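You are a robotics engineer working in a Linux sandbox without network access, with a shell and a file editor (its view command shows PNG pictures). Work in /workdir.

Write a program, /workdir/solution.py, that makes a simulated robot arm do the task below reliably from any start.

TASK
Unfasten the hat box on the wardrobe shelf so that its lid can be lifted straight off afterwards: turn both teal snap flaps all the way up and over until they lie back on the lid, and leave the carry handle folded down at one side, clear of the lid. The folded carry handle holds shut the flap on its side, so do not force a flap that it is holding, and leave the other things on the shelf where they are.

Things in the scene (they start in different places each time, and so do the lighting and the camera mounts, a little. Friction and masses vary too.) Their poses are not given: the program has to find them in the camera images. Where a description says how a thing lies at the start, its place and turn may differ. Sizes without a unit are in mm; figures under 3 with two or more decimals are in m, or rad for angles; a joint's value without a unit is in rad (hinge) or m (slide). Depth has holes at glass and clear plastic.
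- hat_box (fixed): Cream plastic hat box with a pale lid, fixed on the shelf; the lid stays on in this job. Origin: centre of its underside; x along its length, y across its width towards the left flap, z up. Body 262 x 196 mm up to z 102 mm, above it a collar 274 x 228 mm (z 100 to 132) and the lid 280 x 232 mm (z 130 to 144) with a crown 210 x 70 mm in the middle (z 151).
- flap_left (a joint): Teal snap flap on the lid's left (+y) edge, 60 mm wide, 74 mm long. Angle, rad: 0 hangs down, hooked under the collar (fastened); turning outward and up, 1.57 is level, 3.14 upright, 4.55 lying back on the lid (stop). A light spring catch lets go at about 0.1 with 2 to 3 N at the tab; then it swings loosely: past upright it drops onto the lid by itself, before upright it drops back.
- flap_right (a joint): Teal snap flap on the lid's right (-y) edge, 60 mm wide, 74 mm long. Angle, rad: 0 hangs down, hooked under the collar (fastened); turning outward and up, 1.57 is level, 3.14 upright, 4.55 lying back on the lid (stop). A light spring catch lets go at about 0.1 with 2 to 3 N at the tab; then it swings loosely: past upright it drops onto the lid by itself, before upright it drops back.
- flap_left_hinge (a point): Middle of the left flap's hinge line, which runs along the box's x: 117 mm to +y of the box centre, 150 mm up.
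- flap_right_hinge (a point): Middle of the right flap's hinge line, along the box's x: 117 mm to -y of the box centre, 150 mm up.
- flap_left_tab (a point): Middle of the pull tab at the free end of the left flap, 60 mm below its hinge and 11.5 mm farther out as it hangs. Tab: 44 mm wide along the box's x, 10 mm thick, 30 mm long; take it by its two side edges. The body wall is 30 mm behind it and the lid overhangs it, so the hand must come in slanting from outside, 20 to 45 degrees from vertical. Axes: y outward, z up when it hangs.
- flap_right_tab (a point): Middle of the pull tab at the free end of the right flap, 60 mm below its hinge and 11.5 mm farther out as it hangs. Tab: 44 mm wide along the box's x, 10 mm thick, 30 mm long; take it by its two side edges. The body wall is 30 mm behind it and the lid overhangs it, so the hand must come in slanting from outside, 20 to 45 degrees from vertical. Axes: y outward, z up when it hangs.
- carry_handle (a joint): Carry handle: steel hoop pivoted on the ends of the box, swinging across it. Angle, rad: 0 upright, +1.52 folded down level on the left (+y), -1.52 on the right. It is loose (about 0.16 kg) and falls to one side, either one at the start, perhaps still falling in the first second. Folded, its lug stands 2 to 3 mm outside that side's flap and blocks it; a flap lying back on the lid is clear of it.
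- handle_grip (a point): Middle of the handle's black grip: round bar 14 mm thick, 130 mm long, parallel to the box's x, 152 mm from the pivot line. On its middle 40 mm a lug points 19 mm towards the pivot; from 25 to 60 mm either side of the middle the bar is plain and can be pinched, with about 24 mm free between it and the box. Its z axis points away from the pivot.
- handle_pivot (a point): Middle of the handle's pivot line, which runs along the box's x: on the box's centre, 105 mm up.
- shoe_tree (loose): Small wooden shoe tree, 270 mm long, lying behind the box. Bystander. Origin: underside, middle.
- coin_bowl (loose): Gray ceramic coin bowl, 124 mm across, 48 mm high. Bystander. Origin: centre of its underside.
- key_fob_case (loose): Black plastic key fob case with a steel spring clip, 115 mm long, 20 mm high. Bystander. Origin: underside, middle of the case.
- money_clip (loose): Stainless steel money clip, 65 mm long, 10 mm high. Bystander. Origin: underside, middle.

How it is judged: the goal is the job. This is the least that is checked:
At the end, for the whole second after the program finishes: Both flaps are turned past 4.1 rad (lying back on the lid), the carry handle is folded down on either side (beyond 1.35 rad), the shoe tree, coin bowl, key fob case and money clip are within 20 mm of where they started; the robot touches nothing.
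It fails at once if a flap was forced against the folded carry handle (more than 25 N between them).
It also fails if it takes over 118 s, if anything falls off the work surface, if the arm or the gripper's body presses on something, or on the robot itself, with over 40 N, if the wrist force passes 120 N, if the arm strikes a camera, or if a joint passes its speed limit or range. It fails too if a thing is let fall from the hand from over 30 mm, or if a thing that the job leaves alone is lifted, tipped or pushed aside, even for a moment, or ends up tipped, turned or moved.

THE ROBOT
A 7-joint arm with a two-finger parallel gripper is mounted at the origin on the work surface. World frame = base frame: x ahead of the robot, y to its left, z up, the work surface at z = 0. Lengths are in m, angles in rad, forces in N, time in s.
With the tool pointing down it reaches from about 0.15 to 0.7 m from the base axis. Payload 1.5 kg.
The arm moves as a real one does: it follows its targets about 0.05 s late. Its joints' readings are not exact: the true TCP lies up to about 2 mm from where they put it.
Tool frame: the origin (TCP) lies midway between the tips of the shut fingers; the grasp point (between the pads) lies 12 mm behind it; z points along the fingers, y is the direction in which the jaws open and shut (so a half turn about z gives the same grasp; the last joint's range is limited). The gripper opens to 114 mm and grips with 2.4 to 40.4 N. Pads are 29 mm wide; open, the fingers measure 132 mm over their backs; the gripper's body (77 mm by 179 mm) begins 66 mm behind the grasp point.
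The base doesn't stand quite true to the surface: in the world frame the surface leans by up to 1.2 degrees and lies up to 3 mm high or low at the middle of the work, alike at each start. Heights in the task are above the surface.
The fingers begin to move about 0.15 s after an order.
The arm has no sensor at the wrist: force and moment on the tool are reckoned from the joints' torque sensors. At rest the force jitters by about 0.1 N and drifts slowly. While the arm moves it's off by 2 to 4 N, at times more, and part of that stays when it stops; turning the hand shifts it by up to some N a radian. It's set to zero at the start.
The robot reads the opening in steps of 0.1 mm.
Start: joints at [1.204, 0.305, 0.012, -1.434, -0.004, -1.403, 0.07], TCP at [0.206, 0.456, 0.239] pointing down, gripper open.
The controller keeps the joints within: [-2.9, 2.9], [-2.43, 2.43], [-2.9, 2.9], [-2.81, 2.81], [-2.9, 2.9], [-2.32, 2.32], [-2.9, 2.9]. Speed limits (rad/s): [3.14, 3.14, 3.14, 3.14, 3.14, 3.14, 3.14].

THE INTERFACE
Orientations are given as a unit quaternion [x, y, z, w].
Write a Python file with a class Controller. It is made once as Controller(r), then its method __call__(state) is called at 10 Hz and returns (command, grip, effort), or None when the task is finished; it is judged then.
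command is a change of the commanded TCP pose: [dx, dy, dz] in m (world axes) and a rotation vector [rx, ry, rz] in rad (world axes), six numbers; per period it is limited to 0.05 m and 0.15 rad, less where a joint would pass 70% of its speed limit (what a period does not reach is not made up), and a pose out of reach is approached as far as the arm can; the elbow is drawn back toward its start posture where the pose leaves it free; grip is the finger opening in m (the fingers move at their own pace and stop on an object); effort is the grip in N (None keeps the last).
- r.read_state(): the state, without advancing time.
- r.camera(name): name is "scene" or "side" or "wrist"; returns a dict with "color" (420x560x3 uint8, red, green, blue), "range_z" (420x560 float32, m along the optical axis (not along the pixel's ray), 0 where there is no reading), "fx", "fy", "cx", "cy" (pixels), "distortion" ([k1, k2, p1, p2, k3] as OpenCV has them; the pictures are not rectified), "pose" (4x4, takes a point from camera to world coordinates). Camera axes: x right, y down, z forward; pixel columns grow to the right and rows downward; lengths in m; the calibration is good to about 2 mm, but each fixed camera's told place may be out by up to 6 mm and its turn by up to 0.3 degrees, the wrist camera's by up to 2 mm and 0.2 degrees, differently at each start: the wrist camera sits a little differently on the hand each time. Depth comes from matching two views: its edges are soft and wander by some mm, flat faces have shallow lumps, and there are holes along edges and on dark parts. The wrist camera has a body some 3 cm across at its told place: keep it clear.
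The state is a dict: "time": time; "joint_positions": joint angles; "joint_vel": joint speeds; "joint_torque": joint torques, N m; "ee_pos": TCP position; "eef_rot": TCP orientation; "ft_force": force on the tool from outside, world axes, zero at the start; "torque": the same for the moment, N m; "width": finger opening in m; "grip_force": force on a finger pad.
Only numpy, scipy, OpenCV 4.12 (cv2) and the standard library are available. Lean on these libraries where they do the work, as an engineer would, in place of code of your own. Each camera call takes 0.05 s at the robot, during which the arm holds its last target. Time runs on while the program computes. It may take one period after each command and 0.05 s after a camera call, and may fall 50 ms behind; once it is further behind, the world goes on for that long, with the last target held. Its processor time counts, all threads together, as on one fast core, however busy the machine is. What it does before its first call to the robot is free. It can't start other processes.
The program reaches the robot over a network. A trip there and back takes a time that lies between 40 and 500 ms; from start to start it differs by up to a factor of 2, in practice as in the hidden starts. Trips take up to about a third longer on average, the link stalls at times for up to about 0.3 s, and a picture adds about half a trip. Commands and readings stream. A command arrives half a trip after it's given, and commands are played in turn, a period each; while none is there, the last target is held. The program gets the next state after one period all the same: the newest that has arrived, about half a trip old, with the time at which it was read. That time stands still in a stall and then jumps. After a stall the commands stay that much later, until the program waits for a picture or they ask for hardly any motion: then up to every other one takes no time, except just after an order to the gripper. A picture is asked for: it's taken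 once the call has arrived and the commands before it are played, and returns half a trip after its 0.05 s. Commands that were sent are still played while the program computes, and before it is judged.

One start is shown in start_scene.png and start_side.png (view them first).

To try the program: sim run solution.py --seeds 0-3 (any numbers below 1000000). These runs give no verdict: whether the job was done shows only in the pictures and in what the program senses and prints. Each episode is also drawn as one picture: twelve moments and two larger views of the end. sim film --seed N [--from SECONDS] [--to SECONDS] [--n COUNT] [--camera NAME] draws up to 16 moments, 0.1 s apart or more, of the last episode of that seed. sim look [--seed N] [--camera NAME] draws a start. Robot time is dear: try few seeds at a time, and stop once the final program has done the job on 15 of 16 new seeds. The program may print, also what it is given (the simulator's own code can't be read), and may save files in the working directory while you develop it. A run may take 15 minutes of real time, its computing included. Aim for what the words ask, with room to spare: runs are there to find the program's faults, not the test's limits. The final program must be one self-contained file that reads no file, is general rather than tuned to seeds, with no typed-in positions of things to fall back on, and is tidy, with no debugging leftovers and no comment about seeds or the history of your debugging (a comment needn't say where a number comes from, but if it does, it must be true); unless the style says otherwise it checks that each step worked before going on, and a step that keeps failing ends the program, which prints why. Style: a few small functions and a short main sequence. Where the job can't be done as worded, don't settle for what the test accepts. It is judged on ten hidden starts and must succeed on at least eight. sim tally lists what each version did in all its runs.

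View /workdir/start_scene.png

View /workdir/start_side.png

```bash
cd /workdir; ls -la; sim --help; sim run --help; sim look --help; sim film --help; nproc; python3 -c "import matplotlib; print('mpl')"
```

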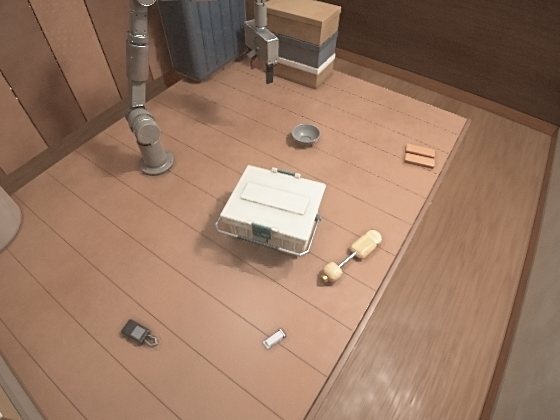

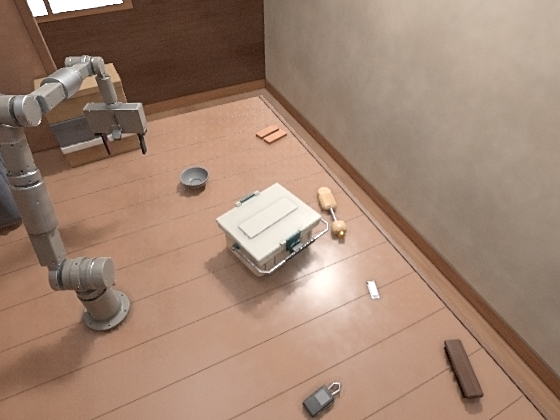

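```text
total 628
drwxr-xr-x  3 agent agent   4096 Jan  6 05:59 .
drwxr-xr-x 23 root  root    4096 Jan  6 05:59 ..
drwxr-xr-x  2 agent agent   4096 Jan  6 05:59 pics
-rw-r--r--  1 agent agent 306640 Jan  1  1970 start_scene.png
-rw-r--r--  1 agent agent 322826 Jan  1  1970 start_side.png
usage: sim [-h] {run,look,film,tally} ...

positional arguments:
  {run,look,film,tally}

options:
  -h, --help            show this help message and exit
usage: sim run [-h] [--seeds SEEDS] [--film] program

positional arguments:
  program

options:
  -h, --help     show this help message and exit
  --seeds SEEDS
  --film
usage: sim look [-h] [--seed SEED] [--camera CAMERA]

options:
  -h, --help       show this help message and exit
  --seed SEED
  --camera CAMERA
usage: sim film [-h] [--seed SEED] [--from START] [--to STOP] [--n N]
                [--camera CAMERA]

options:
  -h, --help       show this help message and exit
  --seed SEED
  --from START
  --to STOP
  --n N
  --camera CAMERA
4
Traceback (most recent call last):
  File "<string>", line 1, in <module>
    import matplotlib; print('mpl')
    ^^^^^^^^^^^^^^^^^
ModuleNotFoundError: No module named 'matplotlib'
```

```bash
cd /workdir; mkdir -p data; cat > grab.py <<'E'
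import numpy as np, pickle, time
class Controller:
    def __init__(s,r): s.r=r; s.n=0
    def __call__(s,st):
        s.n+=1
        if s.n<12: return np.zeros(6),0.114,None
        d={n:s.r.camera(n) for n in ('scene','side','wrist')}
        d['st']=st
        print(st, s.r.read_state()['time'])
        for n in ('scene','side','wrist'): print(n,{k:v for k,v in d[n].items() if k not in('color','range_z')})
        pickle.dump(d,open('/workdir/data/g%d.pkl'%int(time.time()*1000),'wb'))
        return None
E
sim run grab.py --seeds 0-5; ls data pics
```

```text
seed 0: ran (3.56 s)
  peaks (forces smoothed over 0.04 s; joint_speed as a share of its limit): {'wrist_N': 0.03, 'joint_speed': 0.0}
  printed:
    {'time': 0.9917, 'joint_positions': array([ 1.20570335e+00,  3.04875848e-01,  1.45283404e-02, -1.43380454e+00,
            1.21846074e-03, -1.40288889e+00,  6.89683462e-02]), 'joint_vel': array([ 5.56657182e-04, -2.66491431e-04, -9.16121309e-04,  1.63611374e-04,
            2.19499289e-04, -1.62538775e-05, -6.68815551e-04]), 'joint_torque': array([  0.02377601, -20.42862425,  -0.51309997,  10.76249161,
            -0.33298804,  -0.12352208,   0.05509753]), 'ee_pos': array([0.20265802, 0.45711673, 0.23830039]), 'eef_rot': array([ 0.83908307,  0.54399621, -0.00164912, -0.00223958]), 'ft_force': array([ 0.09494125, -0.6433167 , -0.07077925]), 'torque': array([-0.12059422, -0.0178822 ,  0.01594044]), 'grip_force': 0.0, 'width': 0.114036} 2.15
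    scene {'fx': 342.16966115658386, 'fy': 342.16966115658386, 'cx': 278.6294253831869, 'cy': 203.98514301318093, 'distortion': array([-0.08453064,  0.        ,  0.        ,  0.        ,  0.        ]), 'pose': array([[ 0.83360183,  0.44583414, -0.32609801,  0.95533562],
           [ 0.55220215, -0.65826002,  0.51163124, -0.5458927 ],
           [ 0.01344539, -0.60656876, -0.79491733,  1.00954882],
           [ 0.        ,  0.        ,  0.        ,  1.        ]])}
    side {'fx': 352.88088197566844, 'fy': 352.88088197566844, 'cx': 278.343660513083, 'cy': 211.18020798339842, 'distortion': array([-0.04141445,  0.        ,  0.        ,  0.        ,  0.        ]), 'pose': array([[ 8.82840504e-01, -3.31118546e-01,  3.33096311e-01,
             2.37378507e-01],
           [-4.69672041e-01, -6.21034415e-01,  6.27474645e-01,
            -7.35636953e-01],
           [-9.04219710e-04, -7.10406056e-01, -7.03791459e-01,
             9.74787019e-01],
           [ 0.00000000e+00,  0.00000000e+00,  0.00000000e+00,
             1.00000000e+00]])}
    wrist {'fx': 341.3517907881558, 'fy': 341.3517907881558, 'cx': 282.46959074954526, 'cy': 213.43516722316593, 'distortion': array([0.00062179, 0.        , 0.        , 0.        , 0.        ]), 'pose': array([[ 0.91291915, -0.39551953, -0.10071208,  0.24913761],
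           [-0.40810173, -0.88800382, -0.21190139,  0.50838963],
           [-0.00562157,  0.23454961, -0.9720879 ,  0.40318617],
           [ 0.        ,  0.        ,  0.        ,  1.        ]])}
seed 1: ran (3.23 s)
  peaks (forces smoothed over 0.04 s; joint_speed as a share of its limit): {'wrist_N': 0.03, 'joint_speed': 0.0}
  printed:
    {'time': 1.0333, 'joint_positions': array([ 1.20570894e+00,  3.04879368e-01,  1.45339977e-02, -1.43380353e+00,
            1.22098260e-03, -1.40288667e+00,  6.89638513e-02]), 'joint_vel': array([ 0.00037852,  0.00056693, -0.00042967, -0.00036342, -0.00014591,
           -0.00025775, -0.00035929]), 'joint_torque': array([ -0.48604235, -20.58926561,  -1.0048213 ,  10.45900248,
            -0.52095945,  -0.361586  ,   0.05088638]), 'ee_pos': array([0.20265284, 0.45712063, 0.23829878]), 'eef_rot': array([ 0.83907897,  0.54400252, -0.0016505 , -0.00224118]), 'ft_force': array([-0.43270409,  0.5431709 , -0.13370213]), 'torque': array([0.00740289, 0.00851214, 0.06284982]), 'grip_force': 0.0, 'width': 0.114036} 1.8583
    scene {'fx': 342.16966115658386, 'fy': 342.16966115658386, 'cx': 278.6294253831869, 'cy': 203.98514301318093, 'distortion': array([-0.08453064,  0.        ,  0.        ,  0.        ,  0.        ]), 'pose': array([[ 0.84209249,  0.42555543, -0.33133488,  0.95824793],
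           [ 0.53898732, -0.64202232,  0.54525225, -0.56658131],
           [ 0.01931067, -0.63773813, -0.77001116,  0.97078724],
           [ 0.        ,  0.        ,  0.        ,  1.        ]])}
    side {'fx': 352.88088197566844, 'fy': 352.88088197566844, 'cx': 278.343660513083, 'cy': 211.18020798339842, 'distortion': array([-0.04141445,  0.        ,  0.        ,  0.        ,  0.        ]), 'pose': array([[ 0.87058639, -0.36570513,  0.32914904,  0.23690035],
           [-0.49134156, -0.61119776,  0.62050043, -0.72158164],
           [-0.02574503, -0.70192383, -0.71178658,  0.9894708 ],
           [ 0.        ,  0.        ,  0.        ,  1.        ]])}
    wrist {'fx': 341.3517907881558, 'fy': 341.3517907881558, 'cx': 282.46959074954526, 'cy': 213.43516722316593, 'distortion': array([0.00062179, 0.        , 0.        , 0.        , 0.        ]), 'pose': array([[ 0.91291903, -0.39552022, -0.1007105 ,  0.24913821],
           [-0.40810203, -0.88800338, -0.21190263,  0.50838922],
           [-0.00561949,  0.2345501 , -0.97208779,  0.40318623],
           [ 0.        ,  0.        ,  0.        ,  1.        ]])}
seed 2: ran (3.23 s)
  peaks (forces smoothed over 0.04 s; joint_speed as a share of its limit): {'wrist_N': 0.03, 'joint_speed': 0.0}
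  printed:
    {'time': 1.025, 'joint_positions': array([ 1.20570601e+00,  3.04880047e-01,  1.45298580e-02, -1.43380430e+00,
            1.21717722e-03, -1.40288676e+00,  6.89696403e-02]), 'joint_vel': array([-1.11308845e-04, -1.36247880e-04,  5.82307719e-04, -3.17466130e-04,
            6.63133026e-05, -1.26616063e-03,  6.43649021e-04]), 'joint_torque': array([  0.10695137, -20.43912904,  -0.53290863,  10.63017186,
            -0.39443346,  -0.27791377,   0.043492  ]), 'ee_pos': array([0.20265689, 0.45711837, 0.23829838]), 'eef_rot': array([ 0.83908225,  0.54399747, -0.00164962, -0.00223873]), 'ft_force': array([ 0.27551728, -0.30301447, -0.09795556]), 'torque': array([ 0.01441017,  0.01615854, -0.01832434]), 'grip_force': 0.0, 'width': 0.114036} 1.85
    scene {'fx': 342.16966115658386, 'fy': 342.16966115658386, 'cx': 278.6294253831869, 'cy': 203.98514301318093, 'distortion': array([-0.08453064,  0.        ,  0.        ,  0.        ,  0.        ]), 'pose': array([[ 8.31508312e-01,  4.42624252e-01, -3.35674990e-01,
             9.74687533e-01],
           [ 5.55511539e-01, -6.63540040e-01,  5.01120290e-01,
            -5.39469889e-01],
           [-9.25802527e-04, -6.03157016e-01, -7.97621938e-01,
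             9.95495922e-01],
           [ 0.00000000e+00,  0.00000000e+00,  0.00000000e+00,
             1.00000000e+00]])}
    side {'fx': 352.88088197566844, 'fy': 352.88088197566844, 'cx': 278.343660513083, 'cy': 211.18020798339842, 'distortion': array([-0.04141445,  0.        ,  0.        ,  0.        ,  0.        ]), 'pose': array([[ 0.8699921 , -0.35488256,  0.34230413,  0.23310664],
           [-0.49305758, -0.63014089,  0.59984722, -0.71806001],
           [ 0.00282451, -0.69063799, -0.72319513,  1.01128592],
           [ 0.        ,  0.        ,  0.        ,  1.        ]])}
    wrist {'fx': 341.3517907881558, 'fy': 341.3517907881558, 'cx': 282.46959074954526, 'cy': 213.43516722316593, 'distortion': array([0.00062179, 0.        , 0.        , 0.        , 0.        ]), 'pose': array([[ 0.91291896, -0.39552029, -0.10071086,  0.24913922],
           [-0.40810218, -0.88800343, -0.21190213,  0.50838908],
           [-0.00562   ,  0.23454979, -0.97208786,  0.40318622],
           [ 0.        ,  0.        ,  0.        ,  1.        ]])}
seed 3: ran (3.66 s)
  peaks (forces smoothed over 0.04 s; joint_speed as a share of its limit): {'wrist_N': 0.03, 'joint_speed': 0.0}
  printed:
    {'time': 0.9833, 'joint_positions': array([ 1.20570814e+00,  3.04876931e-01,  1.45296351e-02, -1.43380514e+00,
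            1.21422808e-03, -1.40289171e+00,  6.89661952e-02]), 'joint_vel': array([ 5.66364183e-04, -6.80067738e-04, -9.55787912e-04,  1.20621792e-03,
            7.26151643e-05, -3.58189408e-04, -4.98591257e-05]), 'joint_torque': array([ -0.23570789, -20.40523381,  -0.73986751,  10.73129621,
            -0.47908664,  -0.18013295,  -0.05826203]), 'ee_pos': array([0.20265619, 0.45711655, 0.23829973]), 'eef_rot': array([ 0.83908065,  0.54399994, -0.00164979, -0.00223672]), 'ft_force': array([-0.368043  , -0.44721014, -0.23848349]), 'torque': array([-0.03665402,  0.01636966,  0.01378437]), 'grip_force': 0.0, 'width': 0.114036} 2.2417
    scene {'fx': 342.16966115658386, 'fy': 342.16966115658386, 'cx': 278.6294253831869, 'cy': 203.98514301318093, 'distortion': array([-0.08453064,  0.        ,  0.        ,  0.        ,  0.        ]), 'pose': array([[ 0.82958764,  0.44797884, -0.33331564,  0.97390789],
           [ 0.55829017, -0.6549669 ,  0.50924497, -0.55493184],
           [ 0.00982026, -0.60855018, -0.79345462,  0.9964779 ],
           [ 0.        ,  0.        ,  0.        ,  1.        ]])}
    side {'fx': 352.88088197566844, 'fy': 352.88088197566844, 'cx': 278.343660513083, 'cy': 211.18020798339842, 'distortion': array([-0.04141445,  0.        ,  0.        ,  0.        ,  0.        ]), 'pose': array([[ 0.8725569 , -0.34410122,  0.34675468,  0.21692221],
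           [-0.48850076, -0.6195215 ,  0.61445921, -0.71179931],
           [ 0.00338582, -0.70554055, -0.70866147,  0.97586787],
           [ 0.        ,  0.        ,  0.        ,  1.        ]])}
    wrist {'fx': 341.3517907881558, 'fy': 341.3517907881558, 'cx': 282.46959074954526, 'cy': 213.43516722316593, 'distortion': array([0.00062179, 0.        , 0.        , 0.        , 0.        ]), 'pose': array([[ 0.91291999, -0.39551694, -0.10071464,  0.24913619],
           [-0.4080998 , -0.88800508, -0.2118998 ,  0.50839053],
           [-0.00562515,  0.23454919, -0.97208798,  0.40318591],
           [ 0.        ,  0.        ,  0.        ,  1.        ]])}
seed 4: ran (3.31 s)
  peaks (forces smoothed over 0.04 s; joint_speed as a share of its limit): {'wrist_N': 0.03, 'joint_speed': 0.0}
  printed:
    {'time': 1.0167, 'joint_positions': array([ 1.20570478e+00,  3.04875242e-01,  1.45326142e-02, -1.43380796e+00,
            1.22605172e-03, -1.40288575e+00,  6.89698545e-02]), 'joint_vel': array([-1.14063727e-04,  9.32054349e-04, -3.51494754e-04, -4.33047064e-04,
           -9.56634021e-05, -5.73083484e-04,  3.25768128e-04]), 'joint_torque': array([  0.06349176, -20.51078199,  -0.56241888,  10.27950684,
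            -0.28315372,  -0.49862493,   0.04530239]), 'ee_pos': array([0.20265326, 0.45711852, 0.23829908]), 'eef_rot': array([ 0.83908231,  0.54399734, -0.00165162, -0.00224317]), 'ft_force': array([ 0.71751422,  0.50729633, -0.12474733]), 'torque': array([ 0.07721638, -0.09255781,  0.03522439]), 'grip_force': 0.0, 'width': 0.114036} 1.925
    scene {'fx': 342.16966115658386, 'fy': 342.16966115658386, 'cx': 278.6294253831869, 'cy': 203.98514301318093, 'distortion': array([-0.08453064,  0.        ,  0.        ,  0.        ,  0.        ]), 'pose': array([[ 0.81990331,  0.44924625, -0.35487516,  0.97147962],
           [ 0.57247896, -0.63779435,  0.51525353, -0.52984656],
           [ 0.00513834, -0.62561663, -0.78011373,  0.9965824 ],
           [ 0.        ,  0.        ,  0.        ,  1.        ]])}
    side {'fx': 352.88088197566844, 'fy': 352.88088197566844, 'cx': 278.343660513083, 'cy': 211.18020798339842, 'distortion': array([-0.04141445,  0.        ,  0.        ,  0.        ,  0.        ]), 'pose': array([[ 0.90334975, -0.31117654,  0.29517518,  0.25248944],
           [-0.42886599, -0.64609029,  0.63138047, -0.74899383],
           [-0.00576097, -0.69694799, -0.71709854,  1.00354885],
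           [ 0.        ,  0.        ,  0.        ,  1.        ]])}
    wrist {'fx': 341.3517907881558, 'fy': 341.3517907881558, 'cx': 282.46959074954526, 'cy': 213.43516722316593, 'distortion': array([0.00062179, 0.        , 0.        , 0.        , 0.        ]), 'pose': array([[ 0.91292025, -0.39551611, -0.10071556,  0.24913571],
           [-0.40809921, -0.88800527, -0.21190015,  0.50839056],
           [-0.00562602,  0.23454988, -0.97208781,  0.40318549],
           [ 0.        ,  0.        ,  0.        ,  1.        ]])}
seed 5: ran (3.65 s)
  peaks (forces smoothed over 0.04 s; joint_speed as a share of its limit): {'wrist_N': 0.03, 'joint_speed': 0.0}
  printed:
    {'time': 0.975, 'joint_positions': array([ 1.20570837e+00,  3.04872729e-01,  1.45284420e-02, -1.43380683e+00,
            1.21199793e-03, -1.40288965e+00,  6.89626362e-02]), 'joint_vel': array([ 5.59657818e-04,  1.09224626e-03, -4.76223270e-04, -3.16090940e-04,
           -2.72319273e-05,  7.38722479e-04,  4.12319399e-04]), 'joint_torque': array([ -0.19948679, -20.48434429,  -0.70989333,  10.72954798,
            -0.39812475,  -0.10681963,   0.10169639]), 'ee_pos': array([0.20265718, 0.45711595, 0.23830131]), 'eef_rot': array([ 0.83907983,  0.54400121, -0.00164718, -0.00223704]), 'ft_force': array([-0.14883651, -0.4487871 , -0.05804237]), 'torque': array([-0.12806671,  0.04780557,  0.07919832]), 'grip_force': 0.0, 'width': 0.114036} 2.225
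    scene {'fx': 342.16966115658386, 'fy': 342.16966115658386, 'cx': 278.6294253831869, 'cy': 203.98514301318093, 'distortion': array([-0.08453064,  0.        ,  0.        ,  0.        ,  0.        ]), 'pose': array([[ 0.83778604,  0.44228117, -0.3201592 ,  0.96171115],
           [ 0.54546302, -0.65200763,  0.52664613, -0.55783   ],
           [ 0.02417943, -0.61585178, -0.78749091,  0.99521513],
           [ 0.        ,  0.        ,  0.        ,  1.        ]])}
    side {'fx': 352.88088197566844, 'fy': 352.88088197566844, 'cx': 278.343660513083, 'cy': 211.18020798339842, 'distortion': array([-0.04141445,  0.        ,  0.        ,  0.        ,  0.        ]), 'pose': array([[ 0.86558714, -0.36677884,  0.34092842,  0.21990887],
           [-0.50011437, -0.59866493,  0.62568835, -0.72499392],
           [-0.02538736, -0.71209099, -0.70162803,  0.99480032],
           [ 0.        ,  0.        ,  0.        ,  1.        ]])}
    wrist {'fx': 341.3517907881558, 'fy': 341.3517907881558, 'cx': 282.46959074954526, 'cy': 213.43516722316593, 'distortion': array([0.00062179, 0.        , 0.        , 0.        , 0.        ]), 'pose': array([[ 0.91291999, -0.39551694, -0.10071464,  0.24913686],
           [-0.4080998 , -0.88800508, -0.2118998 ,  0.50839053],
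           [-0.00562515,  0.23454919, -0.97208798,  0.40318599],
           [ 0.        ,  0.        ,  0.        ,  1.        ]])}
seed 0 drawn, picture: /workdir/pics/film_6_0.png
seed 1 drawn, picture: /workdir/pics/film_6_1.png
seed 2 drawn, picture: /workdir/pics/film_6_2.png
seed 3 drawn, picture: /workdir/pics/film_6_3.png
seed 4 drawn, picture: /workdir/pics/film_6_4.png
seed 5 drawn, picture: /workdir/pics/film_6_5.png
6 run
data:
g1799215189579.pkl
g1799215189881.pkl
g1799215191178.pkl
g1799215191463.pkl
g1799215204775.pkl
g1799215206353.pkl

pics:
film_6_0.png
film_6_1.png
film_6_2.png
film_6_3.png
film_6_4.png
film_6_5.png
```

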